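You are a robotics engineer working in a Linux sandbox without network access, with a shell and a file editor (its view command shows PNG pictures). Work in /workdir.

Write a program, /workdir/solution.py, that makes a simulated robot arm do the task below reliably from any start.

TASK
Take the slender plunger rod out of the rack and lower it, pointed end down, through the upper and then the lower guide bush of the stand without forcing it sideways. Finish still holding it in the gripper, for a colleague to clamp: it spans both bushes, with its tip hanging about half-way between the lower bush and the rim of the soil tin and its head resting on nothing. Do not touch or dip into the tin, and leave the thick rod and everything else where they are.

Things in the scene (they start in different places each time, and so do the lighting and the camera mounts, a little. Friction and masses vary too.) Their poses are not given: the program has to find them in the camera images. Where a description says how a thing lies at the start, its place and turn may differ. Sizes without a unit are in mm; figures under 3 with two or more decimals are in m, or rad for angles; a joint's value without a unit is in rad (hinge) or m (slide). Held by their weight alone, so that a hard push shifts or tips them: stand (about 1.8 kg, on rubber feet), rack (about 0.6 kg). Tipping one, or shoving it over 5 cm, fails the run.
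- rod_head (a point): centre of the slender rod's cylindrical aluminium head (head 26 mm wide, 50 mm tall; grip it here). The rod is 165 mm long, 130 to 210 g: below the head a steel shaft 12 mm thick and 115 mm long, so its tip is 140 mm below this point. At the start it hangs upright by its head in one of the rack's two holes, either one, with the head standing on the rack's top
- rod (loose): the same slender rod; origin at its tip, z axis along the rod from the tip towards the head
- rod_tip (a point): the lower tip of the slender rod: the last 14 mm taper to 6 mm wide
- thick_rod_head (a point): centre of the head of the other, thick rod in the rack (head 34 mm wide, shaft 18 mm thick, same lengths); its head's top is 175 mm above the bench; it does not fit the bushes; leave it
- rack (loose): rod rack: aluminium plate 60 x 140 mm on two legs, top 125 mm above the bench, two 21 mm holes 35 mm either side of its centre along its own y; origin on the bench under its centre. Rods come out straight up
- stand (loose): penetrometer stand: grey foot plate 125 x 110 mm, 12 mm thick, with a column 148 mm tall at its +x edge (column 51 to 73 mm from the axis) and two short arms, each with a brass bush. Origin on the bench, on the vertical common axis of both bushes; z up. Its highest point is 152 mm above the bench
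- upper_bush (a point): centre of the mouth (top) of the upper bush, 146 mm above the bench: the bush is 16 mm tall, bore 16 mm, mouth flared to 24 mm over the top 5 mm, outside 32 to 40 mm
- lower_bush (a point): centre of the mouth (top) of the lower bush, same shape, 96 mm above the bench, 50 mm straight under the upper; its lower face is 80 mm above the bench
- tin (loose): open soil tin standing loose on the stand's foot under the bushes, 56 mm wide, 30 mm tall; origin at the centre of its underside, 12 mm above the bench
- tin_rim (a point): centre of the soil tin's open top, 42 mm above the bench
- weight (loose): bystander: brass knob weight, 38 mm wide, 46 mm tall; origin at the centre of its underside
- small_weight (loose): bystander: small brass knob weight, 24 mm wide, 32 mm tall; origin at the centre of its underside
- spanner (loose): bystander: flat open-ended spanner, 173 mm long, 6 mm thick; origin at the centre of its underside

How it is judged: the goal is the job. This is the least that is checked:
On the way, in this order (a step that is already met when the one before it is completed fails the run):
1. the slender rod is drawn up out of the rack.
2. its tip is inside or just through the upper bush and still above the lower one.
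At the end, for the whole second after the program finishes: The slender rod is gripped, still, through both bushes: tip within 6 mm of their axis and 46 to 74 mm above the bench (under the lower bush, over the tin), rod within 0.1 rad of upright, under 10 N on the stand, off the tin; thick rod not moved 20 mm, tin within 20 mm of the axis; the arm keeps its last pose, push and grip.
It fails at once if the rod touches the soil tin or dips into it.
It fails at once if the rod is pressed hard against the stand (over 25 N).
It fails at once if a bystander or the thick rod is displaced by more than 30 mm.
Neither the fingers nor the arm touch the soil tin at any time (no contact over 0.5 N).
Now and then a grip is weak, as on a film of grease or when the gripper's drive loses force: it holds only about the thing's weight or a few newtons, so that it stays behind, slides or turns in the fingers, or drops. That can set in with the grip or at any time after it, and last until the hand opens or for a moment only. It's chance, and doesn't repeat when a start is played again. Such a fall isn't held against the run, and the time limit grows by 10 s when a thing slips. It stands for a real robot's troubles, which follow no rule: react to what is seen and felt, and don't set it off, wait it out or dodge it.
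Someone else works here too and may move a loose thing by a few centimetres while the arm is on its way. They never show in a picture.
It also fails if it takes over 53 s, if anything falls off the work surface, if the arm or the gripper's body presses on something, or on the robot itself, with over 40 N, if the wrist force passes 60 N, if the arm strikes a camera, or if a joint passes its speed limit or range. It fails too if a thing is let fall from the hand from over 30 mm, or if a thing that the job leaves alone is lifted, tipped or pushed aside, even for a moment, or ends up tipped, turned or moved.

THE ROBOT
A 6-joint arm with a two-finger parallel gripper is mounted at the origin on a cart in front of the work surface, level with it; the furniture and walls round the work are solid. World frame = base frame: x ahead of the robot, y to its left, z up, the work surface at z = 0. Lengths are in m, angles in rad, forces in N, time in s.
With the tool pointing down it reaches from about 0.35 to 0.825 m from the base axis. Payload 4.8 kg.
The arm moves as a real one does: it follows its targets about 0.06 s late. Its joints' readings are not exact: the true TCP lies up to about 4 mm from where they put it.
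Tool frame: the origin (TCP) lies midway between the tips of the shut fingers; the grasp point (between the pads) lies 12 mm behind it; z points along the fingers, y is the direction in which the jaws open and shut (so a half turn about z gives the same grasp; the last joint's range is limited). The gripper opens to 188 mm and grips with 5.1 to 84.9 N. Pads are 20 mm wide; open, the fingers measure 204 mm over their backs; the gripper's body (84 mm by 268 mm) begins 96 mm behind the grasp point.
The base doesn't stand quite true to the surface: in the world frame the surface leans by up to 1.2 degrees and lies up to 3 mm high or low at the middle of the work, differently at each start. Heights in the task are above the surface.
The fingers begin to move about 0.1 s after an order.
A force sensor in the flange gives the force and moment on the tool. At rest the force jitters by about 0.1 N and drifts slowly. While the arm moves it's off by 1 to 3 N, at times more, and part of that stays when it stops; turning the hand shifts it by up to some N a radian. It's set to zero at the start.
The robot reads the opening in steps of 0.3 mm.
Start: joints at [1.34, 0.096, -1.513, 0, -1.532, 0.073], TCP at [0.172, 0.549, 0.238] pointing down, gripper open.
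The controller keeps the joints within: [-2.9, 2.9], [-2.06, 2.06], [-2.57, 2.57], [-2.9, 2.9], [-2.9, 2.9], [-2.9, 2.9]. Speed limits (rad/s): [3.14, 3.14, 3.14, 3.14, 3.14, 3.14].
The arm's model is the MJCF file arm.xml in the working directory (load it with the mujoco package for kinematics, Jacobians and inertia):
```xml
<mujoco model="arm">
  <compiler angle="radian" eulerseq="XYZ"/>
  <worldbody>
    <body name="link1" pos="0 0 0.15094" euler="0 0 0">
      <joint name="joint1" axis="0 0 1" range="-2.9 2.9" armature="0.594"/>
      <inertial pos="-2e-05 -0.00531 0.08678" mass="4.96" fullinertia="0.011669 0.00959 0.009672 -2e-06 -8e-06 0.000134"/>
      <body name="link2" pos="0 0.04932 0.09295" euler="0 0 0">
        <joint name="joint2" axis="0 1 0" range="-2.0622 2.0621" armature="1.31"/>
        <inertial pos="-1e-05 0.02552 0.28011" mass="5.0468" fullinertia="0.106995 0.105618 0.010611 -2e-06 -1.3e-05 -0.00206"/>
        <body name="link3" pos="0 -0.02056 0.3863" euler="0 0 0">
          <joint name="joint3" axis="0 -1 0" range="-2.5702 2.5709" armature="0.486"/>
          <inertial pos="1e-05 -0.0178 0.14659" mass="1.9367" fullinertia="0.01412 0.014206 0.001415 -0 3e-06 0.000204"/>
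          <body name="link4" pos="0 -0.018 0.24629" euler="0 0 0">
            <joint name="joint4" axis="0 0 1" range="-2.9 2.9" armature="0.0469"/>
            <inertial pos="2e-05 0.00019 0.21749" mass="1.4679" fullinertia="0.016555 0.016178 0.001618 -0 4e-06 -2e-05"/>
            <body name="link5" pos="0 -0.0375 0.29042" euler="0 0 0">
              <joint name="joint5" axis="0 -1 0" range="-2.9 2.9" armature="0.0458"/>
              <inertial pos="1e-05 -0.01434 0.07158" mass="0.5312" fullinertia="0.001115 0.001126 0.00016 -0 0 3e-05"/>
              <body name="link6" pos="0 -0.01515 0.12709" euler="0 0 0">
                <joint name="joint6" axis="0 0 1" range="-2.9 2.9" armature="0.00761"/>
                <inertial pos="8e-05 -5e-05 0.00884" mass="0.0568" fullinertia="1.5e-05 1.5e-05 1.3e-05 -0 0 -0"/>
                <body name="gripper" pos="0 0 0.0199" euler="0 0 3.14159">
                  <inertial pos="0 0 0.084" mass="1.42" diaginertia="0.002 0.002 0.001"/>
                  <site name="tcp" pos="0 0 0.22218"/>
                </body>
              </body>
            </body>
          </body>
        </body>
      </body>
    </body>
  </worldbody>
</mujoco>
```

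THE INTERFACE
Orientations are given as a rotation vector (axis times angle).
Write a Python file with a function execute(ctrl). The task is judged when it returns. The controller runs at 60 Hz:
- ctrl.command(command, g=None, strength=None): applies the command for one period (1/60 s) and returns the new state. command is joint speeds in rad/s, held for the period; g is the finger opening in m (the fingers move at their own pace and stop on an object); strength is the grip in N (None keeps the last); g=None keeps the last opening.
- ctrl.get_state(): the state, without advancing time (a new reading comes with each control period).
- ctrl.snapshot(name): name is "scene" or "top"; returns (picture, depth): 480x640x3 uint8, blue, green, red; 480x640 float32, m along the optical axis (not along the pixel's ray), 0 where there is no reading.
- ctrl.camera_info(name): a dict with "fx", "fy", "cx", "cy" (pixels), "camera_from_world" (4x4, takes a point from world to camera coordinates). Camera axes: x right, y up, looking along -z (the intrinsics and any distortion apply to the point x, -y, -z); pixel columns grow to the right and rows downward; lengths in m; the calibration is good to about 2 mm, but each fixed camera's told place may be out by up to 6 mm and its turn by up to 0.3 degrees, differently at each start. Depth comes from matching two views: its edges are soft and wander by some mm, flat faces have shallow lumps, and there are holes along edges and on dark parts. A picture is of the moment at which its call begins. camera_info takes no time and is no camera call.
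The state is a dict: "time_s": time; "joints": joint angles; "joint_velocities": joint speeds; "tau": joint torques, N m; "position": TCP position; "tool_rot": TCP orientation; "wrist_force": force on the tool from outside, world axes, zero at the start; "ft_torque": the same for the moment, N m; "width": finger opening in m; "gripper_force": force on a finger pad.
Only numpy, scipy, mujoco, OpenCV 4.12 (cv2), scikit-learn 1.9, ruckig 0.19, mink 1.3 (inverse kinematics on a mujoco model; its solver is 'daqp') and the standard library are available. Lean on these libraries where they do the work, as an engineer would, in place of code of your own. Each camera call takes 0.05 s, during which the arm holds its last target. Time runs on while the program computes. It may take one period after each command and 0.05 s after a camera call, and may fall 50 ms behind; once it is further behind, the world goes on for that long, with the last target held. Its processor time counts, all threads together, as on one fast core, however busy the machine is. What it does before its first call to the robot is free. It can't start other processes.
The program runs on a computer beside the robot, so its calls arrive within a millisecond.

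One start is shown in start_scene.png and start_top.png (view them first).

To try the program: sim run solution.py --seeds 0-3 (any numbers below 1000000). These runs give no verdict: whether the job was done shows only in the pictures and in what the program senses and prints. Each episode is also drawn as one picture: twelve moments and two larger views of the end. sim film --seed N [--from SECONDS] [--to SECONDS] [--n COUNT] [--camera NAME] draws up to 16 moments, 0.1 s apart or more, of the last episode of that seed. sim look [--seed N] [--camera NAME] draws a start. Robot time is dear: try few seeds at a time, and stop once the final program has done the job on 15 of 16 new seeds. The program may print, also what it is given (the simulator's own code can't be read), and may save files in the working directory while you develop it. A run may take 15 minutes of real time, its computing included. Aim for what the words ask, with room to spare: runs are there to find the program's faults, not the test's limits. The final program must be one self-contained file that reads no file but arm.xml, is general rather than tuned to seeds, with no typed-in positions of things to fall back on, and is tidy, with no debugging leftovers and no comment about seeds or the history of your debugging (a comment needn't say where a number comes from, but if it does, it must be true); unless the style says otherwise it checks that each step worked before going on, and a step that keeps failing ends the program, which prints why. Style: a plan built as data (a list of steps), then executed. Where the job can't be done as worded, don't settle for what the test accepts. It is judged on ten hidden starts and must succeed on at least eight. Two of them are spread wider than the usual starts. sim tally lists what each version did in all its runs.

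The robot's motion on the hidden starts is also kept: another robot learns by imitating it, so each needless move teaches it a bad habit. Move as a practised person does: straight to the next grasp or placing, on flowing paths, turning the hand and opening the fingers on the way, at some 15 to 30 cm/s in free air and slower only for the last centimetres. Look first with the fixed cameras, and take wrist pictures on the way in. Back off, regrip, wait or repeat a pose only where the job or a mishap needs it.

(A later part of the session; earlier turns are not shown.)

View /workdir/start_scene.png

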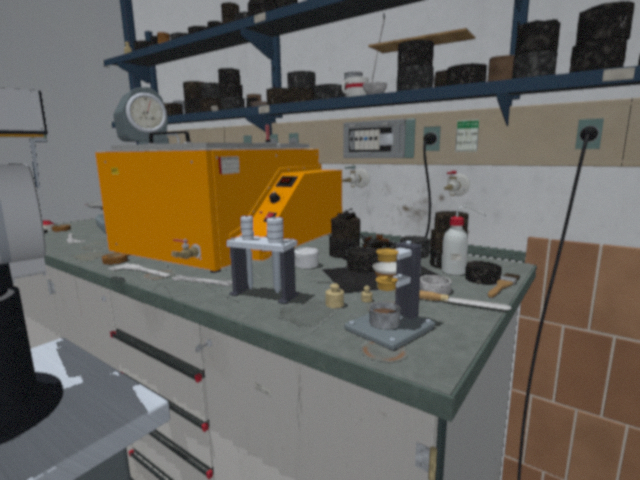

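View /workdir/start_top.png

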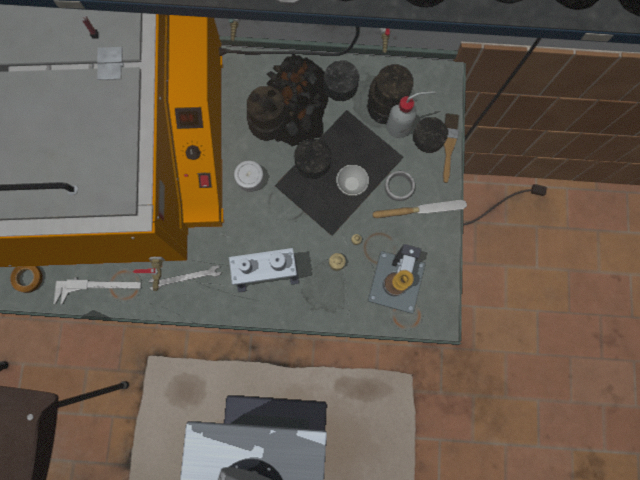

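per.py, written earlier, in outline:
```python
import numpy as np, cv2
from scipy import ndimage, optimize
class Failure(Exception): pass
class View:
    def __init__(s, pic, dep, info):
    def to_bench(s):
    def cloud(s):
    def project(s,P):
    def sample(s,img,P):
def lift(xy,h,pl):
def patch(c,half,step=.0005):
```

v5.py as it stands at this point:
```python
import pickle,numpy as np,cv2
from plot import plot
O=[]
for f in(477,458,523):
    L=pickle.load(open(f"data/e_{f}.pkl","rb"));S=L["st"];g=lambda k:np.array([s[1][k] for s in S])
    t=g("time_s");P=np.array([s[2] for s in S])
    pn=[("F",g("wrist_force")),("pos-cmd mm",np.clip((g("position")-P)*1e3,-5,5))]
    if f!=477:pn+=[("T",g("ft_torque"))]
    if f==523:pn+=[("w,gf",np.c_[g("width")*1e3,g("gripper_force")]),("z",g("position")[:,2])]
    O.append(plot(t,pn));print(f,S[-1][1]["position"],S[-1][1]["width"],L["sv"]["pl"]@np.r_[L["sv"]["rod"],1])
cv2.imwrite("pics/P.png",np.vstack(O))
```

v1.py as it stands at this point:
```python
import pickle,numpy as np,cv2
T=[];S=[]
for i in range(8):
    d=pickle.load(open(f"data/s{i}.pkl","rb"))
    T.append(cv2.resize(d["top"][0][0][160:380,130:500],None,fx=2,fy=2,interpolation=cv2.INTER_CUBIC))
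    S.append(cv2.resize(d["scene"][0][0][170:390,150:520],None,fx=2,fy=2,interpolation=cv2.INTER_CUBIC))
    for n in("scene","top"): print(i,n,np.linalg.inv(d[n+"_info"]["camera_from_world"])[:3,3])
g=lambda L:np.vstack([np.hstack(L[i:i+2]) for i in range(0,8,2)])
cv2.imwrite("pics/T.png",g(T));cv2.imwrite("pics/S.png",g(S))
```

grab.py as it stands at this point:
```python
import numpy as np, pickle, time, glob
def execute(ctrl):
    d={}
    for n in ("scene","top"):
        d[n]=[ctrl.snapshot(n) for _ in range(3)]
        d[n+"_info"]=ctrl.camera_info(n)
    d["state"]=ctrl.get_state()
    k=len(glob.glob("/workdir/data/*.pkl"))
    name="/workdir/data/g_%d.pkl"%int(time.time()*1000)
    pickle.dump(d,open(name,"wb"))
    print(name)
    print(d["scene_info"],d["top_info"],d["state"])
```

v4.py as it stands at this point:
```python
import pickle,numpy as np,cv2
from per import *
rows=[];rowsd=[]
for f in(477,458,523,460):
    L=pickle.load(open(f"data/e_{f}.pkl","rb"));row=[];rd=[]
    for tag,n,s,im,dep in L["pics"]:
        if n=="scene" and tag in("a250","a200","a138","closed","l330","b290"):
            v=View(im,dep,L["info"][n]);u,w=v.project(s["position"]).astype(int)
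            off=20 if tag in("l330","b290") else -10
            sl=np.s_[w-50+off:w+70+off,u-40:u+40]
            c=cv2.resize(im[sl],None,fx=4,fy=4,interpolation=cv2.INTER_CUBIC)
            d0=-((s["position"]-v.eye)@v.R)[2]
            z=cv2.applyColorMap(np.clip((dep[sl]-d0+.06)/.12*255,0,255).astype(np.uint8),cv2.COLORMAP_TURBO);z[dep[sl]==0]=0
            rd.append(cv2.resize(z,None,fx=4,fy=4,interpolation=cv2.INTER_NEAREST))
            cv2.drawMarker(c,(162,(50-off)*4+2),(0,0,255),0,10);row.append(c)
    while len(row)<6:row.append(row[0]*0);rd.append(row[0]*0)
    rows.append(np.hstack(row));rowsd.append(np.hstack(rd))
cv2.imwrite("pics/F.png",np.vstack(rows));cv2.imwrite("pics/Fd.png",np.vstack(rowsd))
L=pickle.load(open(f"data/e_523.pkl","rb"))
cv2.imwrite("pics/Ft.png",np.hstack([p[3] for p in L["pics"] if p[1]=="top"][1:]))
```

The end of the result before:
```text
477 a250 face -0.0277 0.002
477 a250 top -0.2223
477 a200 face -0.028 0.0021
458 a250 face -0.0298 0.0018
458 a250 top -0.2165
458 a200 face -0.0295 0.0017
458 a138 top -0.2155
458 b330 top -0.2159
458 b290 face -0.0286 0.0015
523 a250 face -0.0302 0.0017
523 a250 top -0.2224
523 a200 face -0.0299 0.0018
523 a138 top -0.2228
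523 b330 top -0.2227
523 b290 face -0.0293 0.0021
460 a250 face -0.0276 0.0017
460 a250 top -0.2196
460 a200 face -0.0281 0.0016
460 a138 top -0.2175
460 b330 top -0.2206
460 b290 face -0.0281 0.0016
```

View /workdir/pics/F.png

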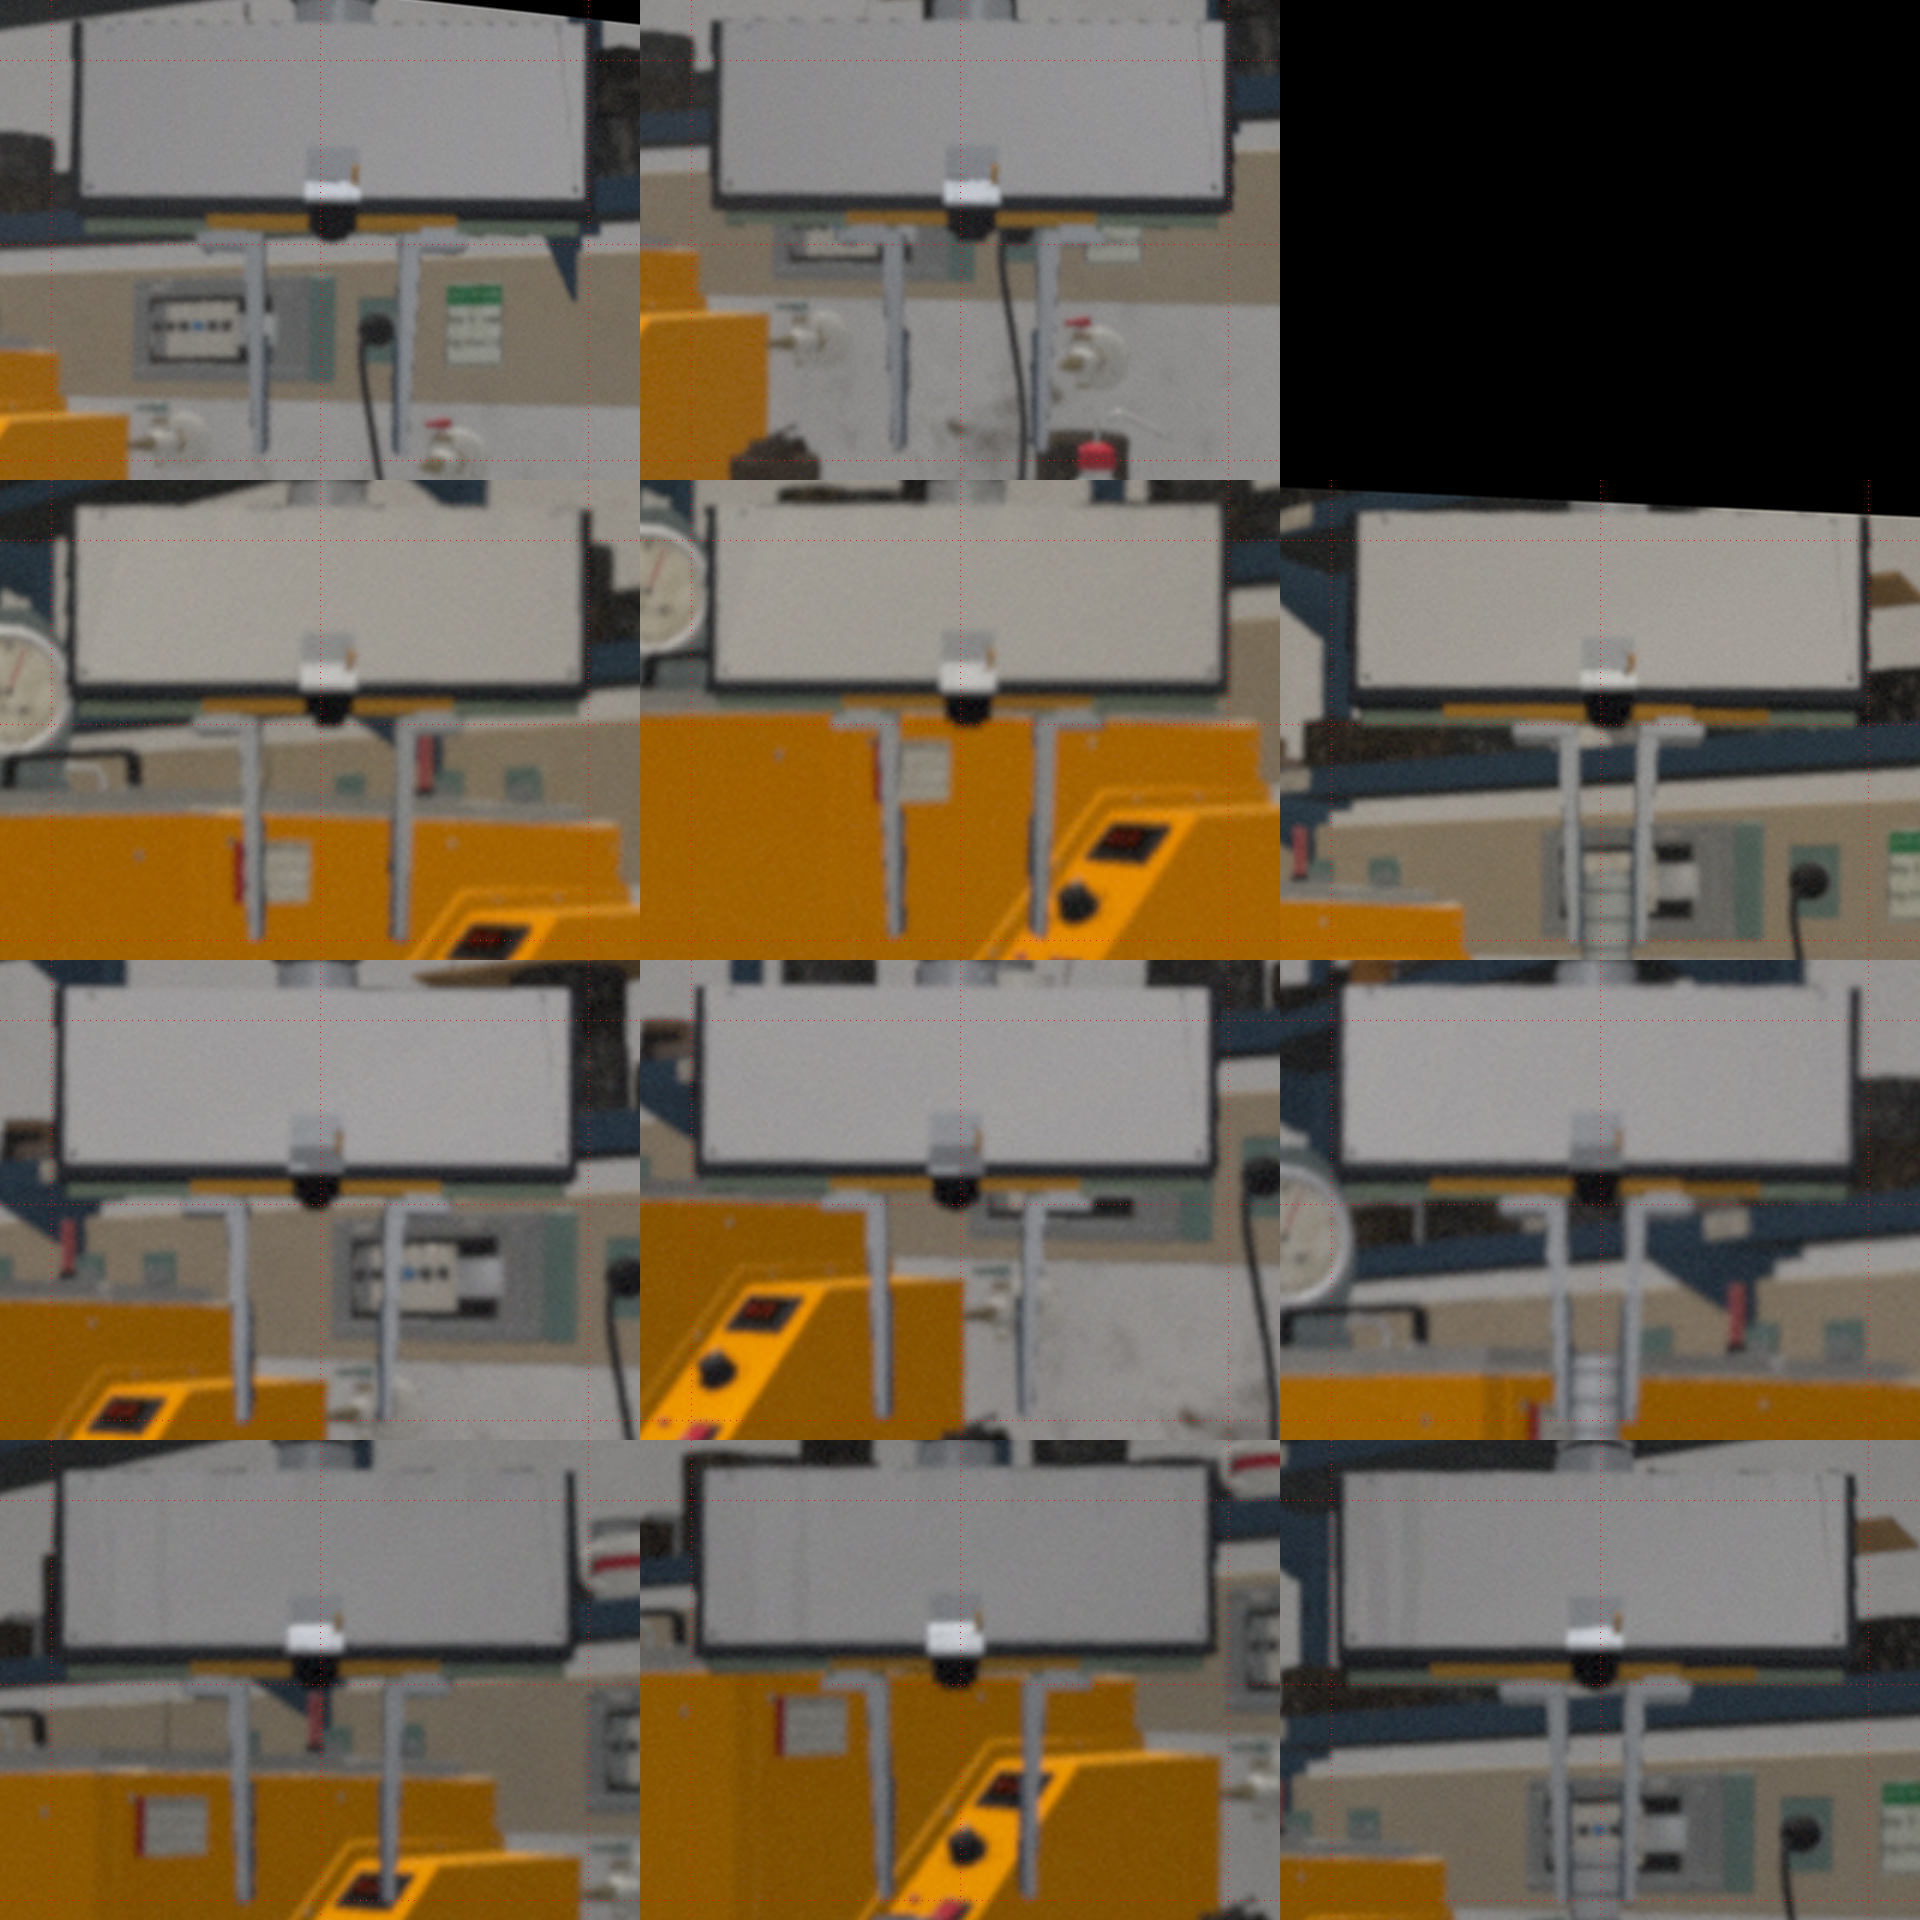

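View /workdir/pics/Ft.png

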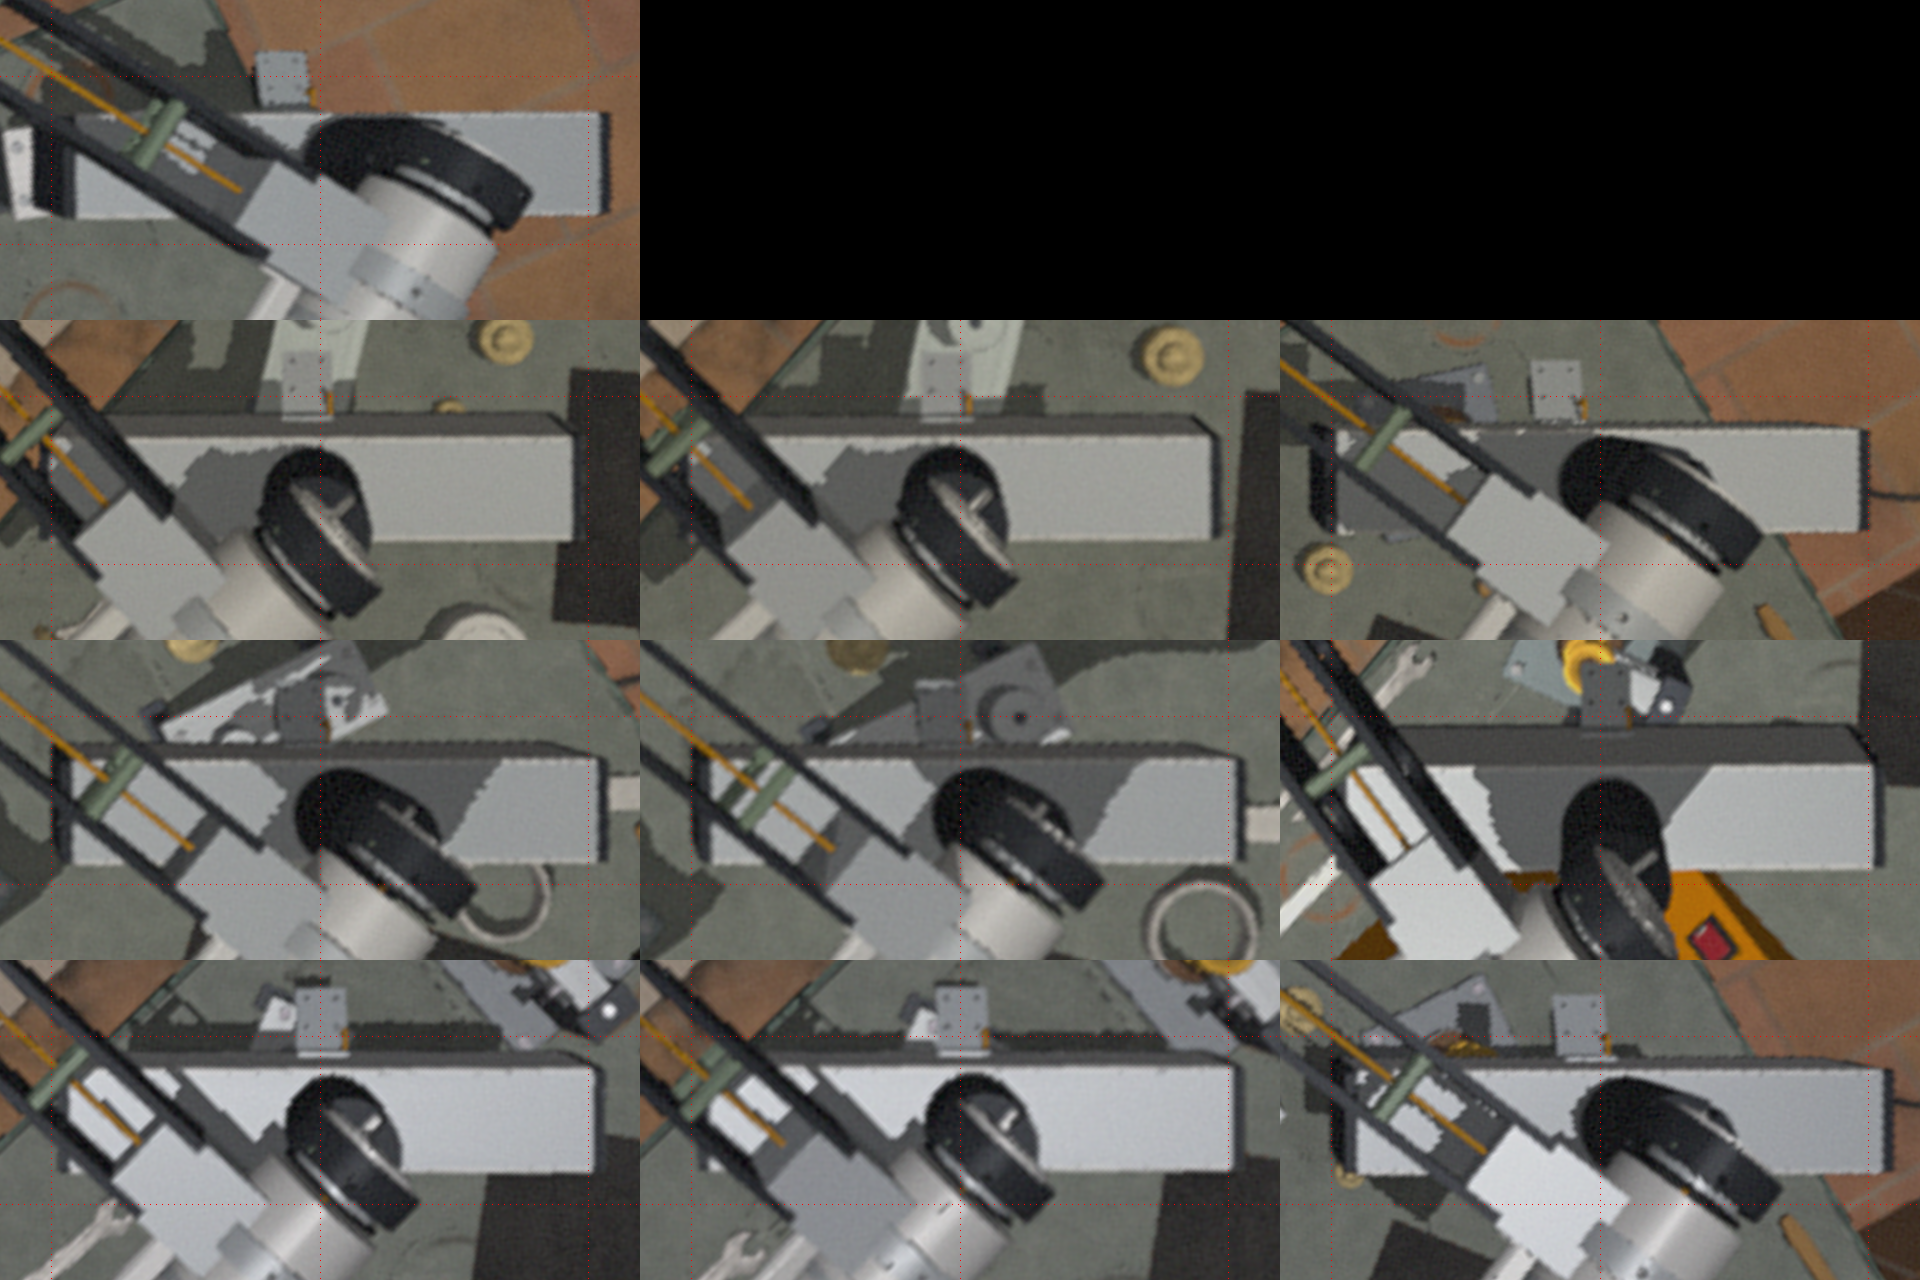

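```bash
cd /workdir; cat > v7.py <<'E'
import pickle,numpy as np,cv2
from per import *
from scipy.spatial.transform import Rotation as Rot
np.set_printoptions(precision=1,suppress=True,linewidth=200)
def edge(v,gray,mid,across,along,half,span=.016):
    a=np.arange(-span,span,.0005);b=np.linspace(-half,half,15)
    pr=v.sample(gray,mid+a[None,:,None]*across+b[:,None,None]*along)
    g=-ndimage.gaussian_filter1d(np.log(pr+10).mean(0),2,order=1)
    return a,g
def hand_scene(v,p,R):
    gray=v.picture.astype(np.float32).mean(2)
    sg=np.sign((v.eye-p)@R[:,0])
    Q=(v.cloud()[v.depth>0]-p)@R
    m=(abs(Q[:,1])<.11)&(abs(Q[:,1])>.03)&(Q[:,2]<-.14)&(Q[:,2]>-.2)&(abs(Q[:,0])<.06)
    dx=np.median(Q[m,0])-.026*sg
    f=p+R@[.026*sg+dx,0,0];o=[]
    for s in(-1,1):
        a,g=edge(v,gray,f+R@[0,.13*s,-.155],R[:,1]*s,R[:,2],.015);o.append(a[g.argmax()])
    G=0
    for s in(-1,1):
        a,g=edge(v,gray,f+R@[0,.07*s,-.13],R[:,2],R[:,1],.03,.012);G=G+g
    return np.array([dx,(o[1]-o[0])/2,a[G.argmax()]]),.26+o[0]+o[1]
def hand_top(v,p,R,dz):
    gray=v.picture.astype(np.float32).mean(2)
    f=p+R@[0,0,-.221+dz]
    a,g1=edge(v,gray,f+R@[.026,.102,0],R[:,0],R[:,1],.012);a,g2=edge(v,gray,f+R@[-.026,.102,0],-R[:,0],R[:,1],.012)
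    a,g=edge(v,gray,f+R@[0,.13,0],R[:,1],R[:,0],.012)
    return np.array([(a[g1.argmax()]-a[g2.argmax()])/2,a[g.argmax()],dz]),.052+a[g1.argmax()]+a[g2.argmax()]
if __name__=="__main__":
  for f in(477,458,523,460):
    L=pickle.load(open(f"data/e_{f}.pkl","rb"))
    for tag,n,s,im,dep in L["pics"]:
        if tag=="start":continue
        v=View(im,dep,L["info"][n]);R=Rot.from_rotvec(s["tool_rot"]).as_matrix();p=s["position"]
        cmd=[x[2] for x in L["st"] if x[1]["time_s"]<=s["time_s"]][-1]
        if n=="scene":o,w=hand_scene(v,p,R)
        else:
            Q=(v.cloud()[dep>0]-p)@R
            m=(Q[:,1]<.115)&(Q[:,1]>.09)&(abs(Q[:,0])<.012)&(Q[:,2]>-.25)&(Q[:,2]<-.1)
            o,w=hand_top(v,p,R,np.median(Q[m,2])+.221)
        print(f,n.ljust(5),tag.ljust(6),"tool",o*1e3,"w",round(w*1e3,1),"\tseen-read",R@o*1e3,"\tseen-cmd",(R@o+p-cmd)*1e3)
E
python v7.py
cat > v8.py <<'E'
import pickle,numpy as np,cv2
from per import *
rows=[]
for i in (0,3,5,6,7):
    d=pickle.load(open(f"data/s{i}.pkl","rb"));sv=survey(View(*d["top"][0],d["top_info"]))
    v=View(np.mean([x[0] for x in d["scene"]],0).astype(np.uint8),d["scene"][0][1],d["scene_info"]);pl=v.to_bench();row=[]
    for c in(sv["bush"],(sv["rod"]+sv["thick"])/2):
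        u=c-v.eye[:2];u=np.array([u[1],-u[0]])/np.linalg.norm(u)
        y,z=np.meshgrid(np.arange(-.1,.1,.0005),np.arange(.19,-.01,-.0005))
        row.append(v.sample(v.picture,lift(c+y[...,None]*u,z[...,None],pl)));row[-1][::6,200]=(0,0,255)
        for k in range(0,400,40):row[-1][k+20,::8]=(0,0,255)
    rows.append(np.vstack(row))
cv2.imwrite("pics/F.png",np.hstack(rows))
E
python v8.py
```

View /workdir/pics/F.png

```text
477 scene a250   tool [-1.6  6.5 -3. ] w 259.0 	seen-read [ 1.2 -6.6  3. ] 	seen-cmd [-0.5 -7.1  6.4]
477 top   a250   tool [1.5 1.5 0. ] w 51.0 	seen-read [ 2.  -0.7 -0. ] 	seen-cmd [ 0.2 -1.2  3.3]
477 scene a200   tool [-1.7  6.  -3. ] w 259.0 	seen-read [ 0.9 -6.2  3. ] 	seen-cmd [-1.1 -7.1  5.7]
458 scene a250   tool [-3.6  4.5  1. ] w 258.0 	seen-read [ 0.9 -5.7 -1. ] 	seen-cmd [ 2.2 -9.   2.9]
458 top   a250   tool [ 1.5 -6.   3.6] w 52.0 	seen-read [-3.5  5.1 -3.6] 	seen-cmd [-2.1  1.9  0.3]
458 scene a200   tool [-3.4  3.8  1. ] w 257.5 	seen-read [ 0.5 -5.  -1. ] 	seen-cmd [ 2.1 -8.4  2.5]
458 scene a138   tool [-3.6  3.5  0.5] w 257.0 	seen-read [ 0.1 -5.  -0.5] 	seen-cmd [ 2.3 -8.4  3.2]
458 top   a138   tool [ 1.8 -6.5  5.1] w 52.5 	seen-read [-3.7  5.7 -5.1] 	seen-cmd [-1.5  2.3 -1.4]
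458 scene closed tool [-3.5  3.5  0.5] w 257.0 	seen-read [ 0.2 -5.  -0.5] 	seen-cmd [ 3.  -7.6  3.3]
458 scene l200   tool [-3.4  3.8  1. ] w 257.5 	seen-read [ 0.5 -5.  -1. ] 	seen-cmd [ 2.  -7.7  2.7]
458 scene l330   tool [-3.8  4.   1. ] w 257.0 	seen-read [ 0.4 -5.5 -1. ] 	seen-cmd [-0.1 -8.7  3.2]
458 scene b330   tool [-2.3  4.3  2. ] w 257.5 	seen-read [ 0.2 -4.8 -2. ] 	seen-cmd [-0.7 -8.8  1.9]
458 top   b330   tool [-1.  -5.5  5.4] w 51.0 	seen-read [-3.7  4.2 -5.3] 	seen-cmd [-4.7  0.2 -1.4]
458 scene b290   tool [-2.5  4.   2. ] w 258.0 	seen-read [-0.1 -4.7 -2. ] 	seen-cmd [-0.6 -8.2  2. ]
458 scene end    tool [-2.5  4.3  2. ] w 257.5 	seen-read [ 0.  -4.9 -2. ] 	seen-cmd [ 0.1 -9.   5.2]
523 scene a250   tool [-4.1 -1.8  2. ] w 258.5 	seen-read [-4.4 -0.9 -2. ] 	seen-cmd [-5.1  0.5 -1.7]
523 top   a250   tool [ 3.   2.5 -1.4] w 52.0 	seen-read [ 3.9 -0.4  1.4] 	seen-cmd [3.  0.6 1.8]
523 scene a200   tool [-4.  -2.5  1.5] w 258.0 	seen-read [-4.7 -0.1 -1.5] 	seen-cmd [-6.6 -1.5 -1.7]
523 scene a138   tool [-4.1 -2.5  1.5] w 258.0 	seen-read [-4.7 -0.2 -1.5] 	seen-cmd [-6.2 -1.  -1.3]
523 top   a138   tool [ 2.8  1.5 -3.6] w 52.5 	seen-read [3.1 0.2 3.7] 	seen-cmd [ 1.7 -0.6  3.9]
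523 scene closed tool [-4.  -2.5  1.5] w 258.0 	seen-read [-4.7 -0.1 -1.5] 	seen-cmd [-6.4 -0.9 -1.3]
523 scene l200   tool [-3.9 -2.3  1.5] w 258.5 	seen-read [-4.5 -0.3 -1.5] 	seen-cmd [-5.7 -0.6 -1.4]
523 scene l330   tool [-4.4 -1.5  2. ] w 258.0 	seen-read [-4.5 -1.2 -2. ] 	seen-cmd [-6.3 -1.9 -1.4]
523 scene b330   tool [-3.2 -2.3  1. ] w 258.5 	seen-read [-3.8 -0.9 -1. ] 	seen-cmd [-4.8 -2.3 -0.8]
523 top   b330   tool [ 2.5  3.  -3.3] w 52.0 	seen-read [ 3.9 -0.2  3.3] 	seen-cmd [ 2.9 -1.5  3.6]
523 scene b290   tool [-3.3 -2.   1. ] w 259.0 	seen-read [-3.7 -1.1 -1. ] 	seen-cmd [-4.8 -3.1 -0.9]
523 scene b250   tool [-3.5 -1.8  0.5] w 258.5 	seen-read [-3.6 -1.5 -0.5] 	seen-cmd [-5.3 -2.5 -0.2]
523 scene end    tool [-3.4 -2.8  0.5] w 257.5 	seen-read [-4.3 -0.7 -0.6] 	seen-cmd [-5.7 -1.8  1. ]
460 scene a250   tool [-1.3 -2.8  2. ] w 258.5 	seen-read [-2.8  1.1 -2.1] 	seen-cmd [-4.1  1.1  0.5]
460 top   a250   tool [-1.8  4.   2.5] w 52.5 	seen-read [ 1.5 -4.1 -2.4] 	seen-cmd [ 0.2 -4.1  0.1]
460 scene a200   tool [-1.8 -2.5  2. ] w 257.0 	seen-read [-3.   0.6 -2.1] 	seen-cmd [-4.2  0.4  0.1]
460 scene a138   tool [-1.8 -2.3  1.5] w 257.5 	seen-read [-2.8  0.4 -1.6] 	seen-cmd [-3.5  0.6  0.9]
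460 top   a138   tool [-2.3  4.   3.4] w 52.5 	seen-read [ 1.2 -4.5 -3.4] 	seen-cmd [ 0.5 -4.3 -0.9]
460 scene closed tool [-1.8 -2.3  1.5] w 257.5 	seen-read [-2.8  0.4 -1.6] 	seen-cmd [-4.4  0.8  0.9]
460 scene l200   tool [-1.6 -2.8  2. ] w 257.5 	seen-read [-3.   0.9 -2.1] 	seen-cmd [-4.1  1.6  0.3]
460 scene l330   tool [-1.4 -2.8  2. ] w 257.5 	seen-read [-2.9  1.  -2.1] 	seen-cmd [-5.   0.9  0.8]
460 scene b330   tool [-2.  -2.8  1.5] w 257.5 	seen-read [-3.1  1.4 -1.6] 	seen-cmd [-4.4  2.5  1.5]
460 top   b330   tool [-1.3  5.   1.3] w 51.5 	seen-read [ 1.4 -5.  -1.3] 	seen-cmd [ 0.1 -3.9  1.8]
460 scene b290   tool [-2.1 -2.5  1.5] w 257.0 	seen-read [-3.   1.1 -1.6] 	seen-cmd [-4.4  1.7  1.5]
460 scene b250   tool [-1.9 -3.   1.5] w 258.0 	seen-read [-3.1  1.6 -1.6] 	seen-cmd [-4.6  2.9  2.3]
460 scene end    tool [-2.  -2.8  1.5] w 257.5 	seen-read [-3.   1.4 -1.6] 	seen-cmd [-4.   2.3  1.4]
```

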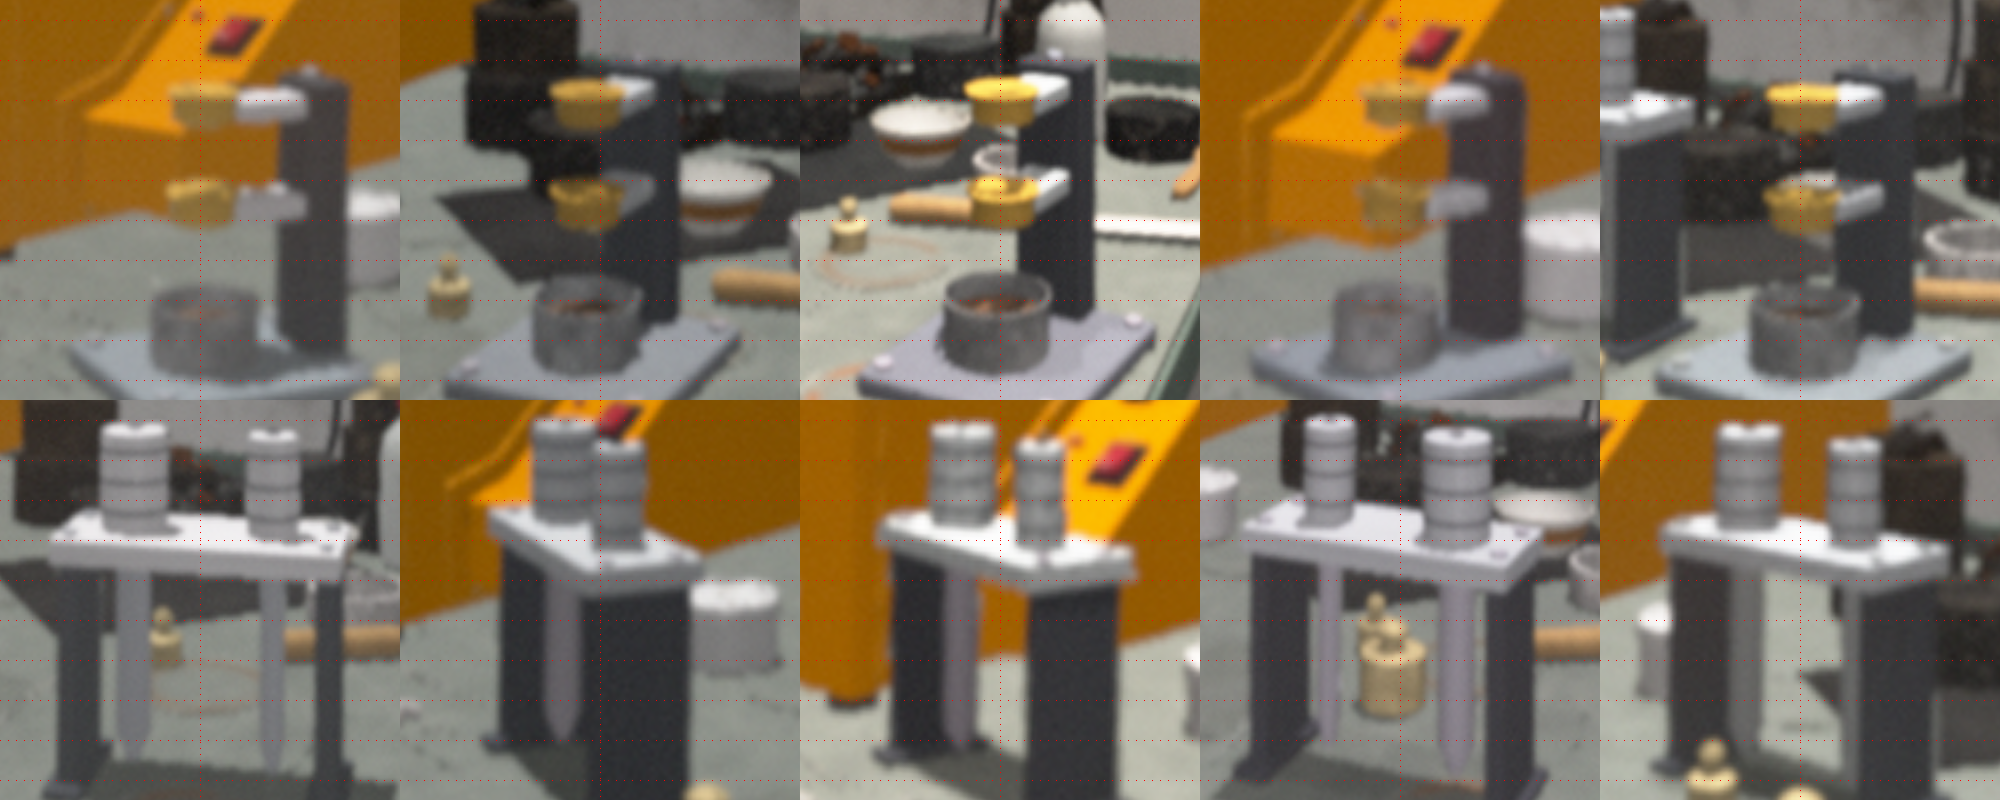

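```bash
cd /workdir; cat > v9.py <<'E'
import pickle,numpy as np,cv2,time
from per import *
from v7 import hand_scene,hand_top
from scipy.spatial.transform import Rotation as Rot
np.set_printoptions(precision=1,suppress=True,linewidth=200)
# x,y,z, half x, half y, half z, rounding
RACK=np.array([[0,0,.15,0,0,.025,.013],[0,.07,.15,0,0,.025,.017],[0,.035,.12,.03,.07,.005,0],[0,-.028,.06,.025,.005,.06,0],[0,.098,.06,.025,.005,.06,0],[0,0,.07,0,0,.06,.006],[0,.07,.07,0,0,.06,.009]])
STAND=np.array([[0,0,.138,0,0,.008,.018],[0,0,.088,0,0,.008,.018],[.062,0,.08,.011,.017,.068,0],[.035,0,.139,.018,.011,.005,0],[.035,0,.089,.018,.011,.005,0]])
def sdf(M,P,poses):
    d=P[None,:,:2]-poses[:,None,:2];c,s=np.cos(poses[:,2:]),np.sin(poses[:,2:])
    x=c*d[...,0]+s*d[...,1];y=c*d[...,1]-s*d[...,0];best=1.
    for m in M:
        a=abs(x-m[0])-m[3];b=abs(y-m[1])-m[4]
        r=np.hypot(np.maximum(a,0),np.maximum(b,0))+np.minimum(np.maximum(a,b),0)-m[6]
        z=abs(P[:,2]-m[2])-m[5]
        best=np.minimum(best,np.hypot(np.maximum(r,0),np.maximum(z,0))+np.minimum(np.maximum(r,z),0))
    return best
def track(v,pl,M,pose):
    W=v.cloud();W[...,2]-=W[...,:2]@pl[:2]+pl[2];W[...,:2]+=W[...,2:]*pl[:2]
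    ok=(cv2.morphologyEx(v.depth,cv2.MORPH_GRADIENT,np.ones((3,3)))<.02)&(v.depth>0)
    c=pose[:2]+Rot.from_euler("z",pose[2]).apply(M[:,:3].mean(0))[:2]
    ok&=(np.linalg.norm(W[...,:2]-c,axis=-1)<.13)&(W[...,2]>.06)&(W[...,2]<(M[:,2]+M[:,5]).max())
    P=W[ok];t=time.time()
    a=np.arange(-.054,.055,.009);G=np.stack(np.meshgrid(a,a,0),-1).reshape(-1,3)+pose
    x=G[np.minimum(abs(sdf(M,P[::max(1,len(P)//200)],G)),.01).sum(1).argmin()]
    P=P[::max(1,len(P)//600)]
    E=np.r_[np.zeros((1,3)),np.diag([.0005,.0005,.01])]
    for sc in(.008,.006,.005,.004,.003,.003,.003,.003):
        D=sdf(M,P,x+E);w=1/(1+(D[0]/sc)**2)
        x=x-np.linalg.lstsq((D[1:]-D[0]).T*w[:,None],D[0]*w,rcond=None)[0]@E[1:]
    return x,ok.sum(),(abs(D[0])<.004).mean(),time.time()-t
def poses(sv):
    d=sv["thick"]-sv["rod"];return np.r_[sv["rod"],np.arctan2(d[1],d[0])-np.pi/2],np.r_[sv["bush"],sv["yaw"]]
def rep(v,pl,M,p,off=np.zeros(2),d=np.zeros(3)):
    x,n,fr,t=track(v,pl,M,p+d);u=p[:2]-v.eye[:2];u/=np.linalg.norm(u);e=x[:2]-p[:2]-off
    return "rng %5.1f lat %5.1f yaw %5.1f n %4d in %.2f %2dms"%(e@u*1e3,(e[0]*u[1]-e[1]*u[0])*1e3,np.degrees(x[2]-p[2]),n,fr,t*1e3)
if __name__=="__main__":
  rg=np.random.default_rng(0)
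  for i in range(8):
    d=pickle.load(open(f"data/s{i}.pkl","rb"));sv=survey(View(*d["top"][0],d["top_info"]))
    for k in range(3):
        v=View(*d["scene"][k],d["scene_info"]);pl=v.to_bench();a,b=poses(sv);dd=rg.uniform(-1,1,3)*[.04,.04,.2]*(k>0)
        print(i,rep(v,pl,RACK,a,d=dd)," | ",rep(v,pl,STAND,b,d=dd))
  OFF={477:([1.,-6.4],[2,-.7]),458:([.3,-5],[-3.6,5]),523:([-4.3,-.6],[3.6,0]),460:([-3,1],[1.4,-4.5])}
  for f in OFF:
    L=pickle.load(open(f"data/e_{f}.pkl","rb"));a,b=poses(L["sv"]);off=(np.array(OFF[f][0])-OFF[f][1])/1e3
    for tag,n,s,im,dep in L["pics"]:
        if n=="scene":
            v=View(im,dep,L["info"][n])
            if tag=="start":pl=v.to_bench()
            print(f,tag.ljust(6),rep(v,pl,RACK,a,off)," | ",rep(v,pl,STAND,b,off))
E
OMP_NUM_THREADS=1 python v9.py
```

```text
0 rng  -2.2 lat   0.6 yaw   0.8 n 1676 in 0.99 10ms  |  rng   1.0 lat   1.7 yaw  -6.9 n  463 in 0.98  7ms
0 rng -26.8 lat   3.6 yaw   6.9 n 1619 in 0.77 10ms  |  rng -23.7 lat  13.2 yaw  20.8 n  456 in 0.87  6ms
0 rng  -2.3 lat   0.8 yaw   0.5 n 1728 in 0.99 10ms  |  rng   1.2 lat   2.2 yaw  -6.6 n  428 in 0.96  6ms
1 rng  -4.2 lat  11.6 yaw   0.9 n 1235 in 0.98  9ms  |  rng -25.0 lat  10.2 yaw   5.6 n  508 in 0.78  7ms
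1 rng  -5.1 lat   8.0 yaw   4.2 n 1329 in 0.98  9ms  |  rng  -0.8 lat   6.8 yaw  -2.2 n  489 in 0.93  7ms
1 rng  -4.4 lat  10.6 yaw   1.5 n 1261 in 0.99  9ms  |  rng   0.1 lat   5.6 yaw  -4.2 n  528 in 0.84  8ms
2 rng  -4.6 lat  -5.7 yaw   0.0 n 1287 in 0.99 10ms  |  rng   0.4 lat  -8.1 yaw  -7.3 n  452 in 0.91  7ms
2 rng  -5.0 lat  -6.2 yaw   0.2 n 1276 in 1.00 10ms  |  rng   0.7 lat  -7.4 yaw  -6.9 n  434 in 0.89  7ms
2 rng -16.0 lat -12.6 yaw   9.1 n 1215 in 0.87  9ms  |  rng -26.6 lat   6.5 yaw  22.4 n  464 in 0.80  7ms
3 rng   1.1 lat  -9.9 yaw  -4.6 n 1421 in 0.91  9ms  |  rng   4.0 lat  -8.1 yaw  -3.6 n  657 in 0.92  7ms
3 rng   0.7 lat  -9.2 yaw  -4.0 n 1390 in 0.90 10ms  |  rng   4.0 lat  -7.8 yaw  -2.4 n  660 in 0.95  8ms
3 rng   3.0 lat  -6.0 yaw  -0.1 n 1412 in 0.96 10ms  |  rng   3.6 lat  -7.9 yaw  -2.5 n  634 in 0.96  7ms
4 rng   3.7 lat   3.7 yaw  -0.3 n 1993 in 0.96 10ms  |  rng   5.9 lat   1.5 yaw  -6.1 n  601 in 0.79  7ms
4 rng   4.0 lat   3.5 yaw  -0.7 n 1974 in 0.95 10ms  |  rng   5.5 lat  -0.6 yaw  -5.9 n  563 in 0.88  8ms
4 rng   3.5 lat   3.5 yaw  -0.2 n 1891 in 0.95  9ms  |  rng   6.2 lat   1.0 yaw  -6.7 n  851 in 0.59  8ms
5 rng  -0.9 lat   1.9 yaw   1.6 n 1792 in 0.59 11ms  |  rng   4.4 lat  -0.9 yaw  -3.4 n 1253 in 0.97  7ms
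5 rng  -1.2 lat   1.4 yaw   0.9 n 2141 in 0.50 10ms  |  rng   3.8 lat  -0.5 yaw  -2.7 n 1303 in 0.96  7ms
5 rng  -3.9 lat  -2.7 yaw  -3.4 n 2160 in 0.46 10ms  |  rng   4.2 lat  -1.8 yaw  -4.0 n 1214 in 0.95  7ms
6 rng   4.6 lat  -3.5 yaw  -0.6 n 2448 in 1.00  9ms  |  rng   9.0 lat  -4.7 yaw  -7.2 n  651 in 0.65  8ms
6 rng   3.5 lat  -4.5 yaw -11.6 n 2451 in 0.77 10ms  |  rng   9.2 lat  -5.3 yaw  -6.5 n  536 in 0.82  8ms
6 rng   0.2 lat   4.3 yaw  -0.9 n 2360 in 0.88 11ms  |  rng   9.5 lat  -4.5 yaw  -7.4 n  450 in 0.93  7ms
7 rng  -1.7 lat   1.5 yaw   0.4 n 1159 in 0.94 13ms  |  rng  -1.3 lat  -1.2 yaw  -3.9 n 1216 in 0.53  8ms
7 rng  -1.8 lat   1.0 yaw   0.4 n 1190 in 0.94 12ms  |  rng  -1.9 lat  -1.2 yaw  -3.5 n 1316 in 0.50  8ms
7 rng  -2.9 lat  -1.7 yaw   6.7 n 1214 in 0.77  9ms  |  rng  -6.0 lat   1.9 yaw   1.8 n 1251 in 0.46  7ms
477 start  rng   1.0 lat  -4.2 yaw   0.9 n 1683 in 0.98 10ms  |  rng   4.2 lat  -1.7 yaw  -5.2 n  421 in 0.96  7ms
477 a250   rng   1.0 lat  -3.7 yaw   0.6 n 1773 in 0.99 11ms  |  rng   5.6 lat  -3.2 yaw  -7.0 n  482 in 0.98  7ms
477 a200   rng   1.0 lat  -3.9 yaw   0.6 n 1757 in 0.98 11ms  |  rng   6.0 lat  -2.4 yaw  -8.0 n  432 in 0.96  6ms
458 start  rng   0.7 lat   1.0 yaw   1.8 n 1222 in 0.99  9ms  |  rng -22.3 lat  -2.0 yaw   4.1 n  450 in 0.82  7ms
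458 a250   rng  -0.1 lat  -1.5 yaw   3.6 n 1334 in 0.99  9ms  |  rng -22.1 lat  -1.0 yaw   5.0 n  515 in 0.82  7ms
458 a200   rng   0.2 lat  -0.0 yaw   2.5 n 1271 in 0.98  9ms  |  rng -22.7 lat  -0.8 yaw   4.9 n  506 in 0.80  7ms
458 a138   rng   0.7 lat   0.7 yaw   1.4 n 1304 in 0.98  9ms  |  rng -22.4 lat  -2.6 yaw   4.1 n  450 in 0.84  7ms
458 closed rng  -0.0 lat  -1.0 yaw   2.6 n 1383 in 0.96 10ms  |  rng  -0.6 lat   7.5 yaw   3.5 n  490 in 0.85  7ms
458 l200   rng   0.8 lat   2.5 yaw  -0.3 n 1242 in 1.00  9ms  |  rng  -1.0 lat  10.2 yaw   6.7 n  509 in 0.88  8ms
458 l330   rng   0.7 lat  -0.0 yaw   1.7 n 1207 in 0.99  9ms  |  rng -22.3 lat   0.9 yaw   6.6 n  503 in 0.81  8ms
458 b330   rng   0.6 lat   2.8 yaw  -0.1 n 1212 in 0.99  9ms  |  rng  -0.1 lat   8.6 yaw   4.7 n  488 in 0.85  7ms
458 b290   rng  -0.1 lat  -0.2 yaw   1.5 n 1240 in 1.00  9ms  |  rng  -0.2 lat   7.9 yaw   5.3 n  439 in 0.90  7ms
458 end    rng   0.3 lat   0.8 yaw   1.7 n 1234 in 0.98  9ms  |  rng -22.5 lat  -1.7 yaw   5.3 n  441 in 0.84  7ms
523 start  rng   2.0 lat  -1.0 yaw  -0.4 n 1227 in 1.00  9ms  |  rng   6.5 lat  -1.7 yaw  -7.5 n  433 in 0.90  7ms
523 a250   rng   2.0 lat  -2.1 yaw  -0.0 n 1266 in 0.99 10ms  |  rng   6.6 lat  -3.2 yaw  -7.6 n  440 in 0.91  7ms
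523 a200   rng   2.1 lat  -2.1 yaw  -0.2 n 1222 in 0.99  9ms  |  rng   5.2 lat  -3.2 yaw  -5.9 n  463 in 0.90  7ms
523 a138   rng   2.0 lat  -1.1 yaw  -0.3 n 1250 in 0.99 10ms  |  rng   5.7 lat  -2.7 yaw  -6.5 n  473 in 0.92  7ms
523 closed rng   1.4 lat  -1.5 yaw   0.2 n 1351 in 0.97 10ms  |  rng   4.2 lat  -2.5 yaw  -3.7 n  408 in 0.92  7ms
523 l200   rng   2.0 lat  -1.7 yaw  -0.1 n 1147 in 0.99 12ms  |  rng   6.2 lat  -2.6 yaw  -6.2 n  483 in 0.87  8ms
523 l330   rng   1.8 lat  -2.0 yaw   0.1 n 1010 in 0.99 11ms  |  rng   6.1 lat  -1.6 yaw  -8.1 n  407 in 0.91  6ms
523 b330   rng   1.7 lat  -1.6 yaw  -0.1 n 1151 in 0.99 12ms  |  rng   7.0 lat  -3.1 yaw  -8.2 n  445 in 0.90  7ms
523 b290   rng   1.7 lat  -1.8 yaw   0.2 n 1102 in 0.99 11ms  |  rng   6.8 lat  -2.6 yaw  -7.7 n  448 in 0.91  7ms
523 b250   rng   2.1 lat  -1.5 yaw  -0.4 n 1056 in 0.99 11ms  |  rng   5.7 lat  -2.2 yaw  -5.7 n  453 in 0.89  7ms
523 end    rng   2.0 lat  -1.6 yaw  -0.2 n 1097 in 1.00 11ms  |  rng   5.6 lat  -2.2 yaw  -6.4 n  468 in 0.92  7ms
460 start  rng   1.7 lat  -0.4 yaw  -2.7 n 1380 in 0.93 10ms  |  rng   4.8 lat  -0.5 yaw  -2.7 n  678 in 0.96  8ms
460 a250   rng   2.2 lat   1.5 yaw  -0.2 n 1383 in 0.95 10ms  |  rng   5.6 lat  -2.4 yaw  -5.2 n  662 in 0.93  7ms
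460 a200   rng   2.6 lat   2.7 yaw  -0.0 n 1410 in 0.96  9ms  |  rng   4.7 lat  -1.1 yaw  -3.2 n  636 in 0.95  8ms
460 a138   rng   2.3 lat   0.5 yaw  -1.2 n 1298 in 0.93 10ms  |  rng   5.4 lat  -1.2 yaw  -4.3 n  672 in 0.91  8ms
460 closed rng   2.9 lat   3.3 yaw   0.8 n 1466 in 0.90 10ms  |  rng   5.7 lat  -0.4 yaw  -3.6 n  729 in 0.95  8ms
460 l200   rng   0.5 lat  -3.2 yaw  -2.6 n 1251 in 0.94  9ms  |  rng   4.8 lat  -1.8 yaw  -3.1 n  708 in 0.93  8ms
460 l330   rng   1.1 lat  -2.5 yaw  -3.2 n 1205 in 0.96  9ms  |  rng   4.7 lat  -1.2 yaw  -2.8 n  664 in 0.96  7ms
460 b330   rng   0.9 lat  -2.3 yaw  -2.2 n 1288 in 0.96  9ms  |  rng   4.4 lat  -0.9 yaw  -2.9 n  701 in 0.93  8ms
460 b290   rng   2.0 lat   0.7 yaw  -0.8 n 1264 in 0.97  9ms  |  rng   4.7 lat  -1.4 yaw  -3.5 n  641 in 0.95  7ms
460 b250   rng  -0.0 lat  -5.1 yaw  -3.0 n 1207 in 0.95  9ms  |  rng   4.9 lat  -1.7 yaw  -3.9 n  735 in 0.93  8ms
460 end    rng  -0.4 lat  -5.3 yaw  -3.6 n 1230 in 0.94  9ms  |  rng   3.8 lat   1.2 yaw  -1.7 n  806 in 0.90  8ms
```

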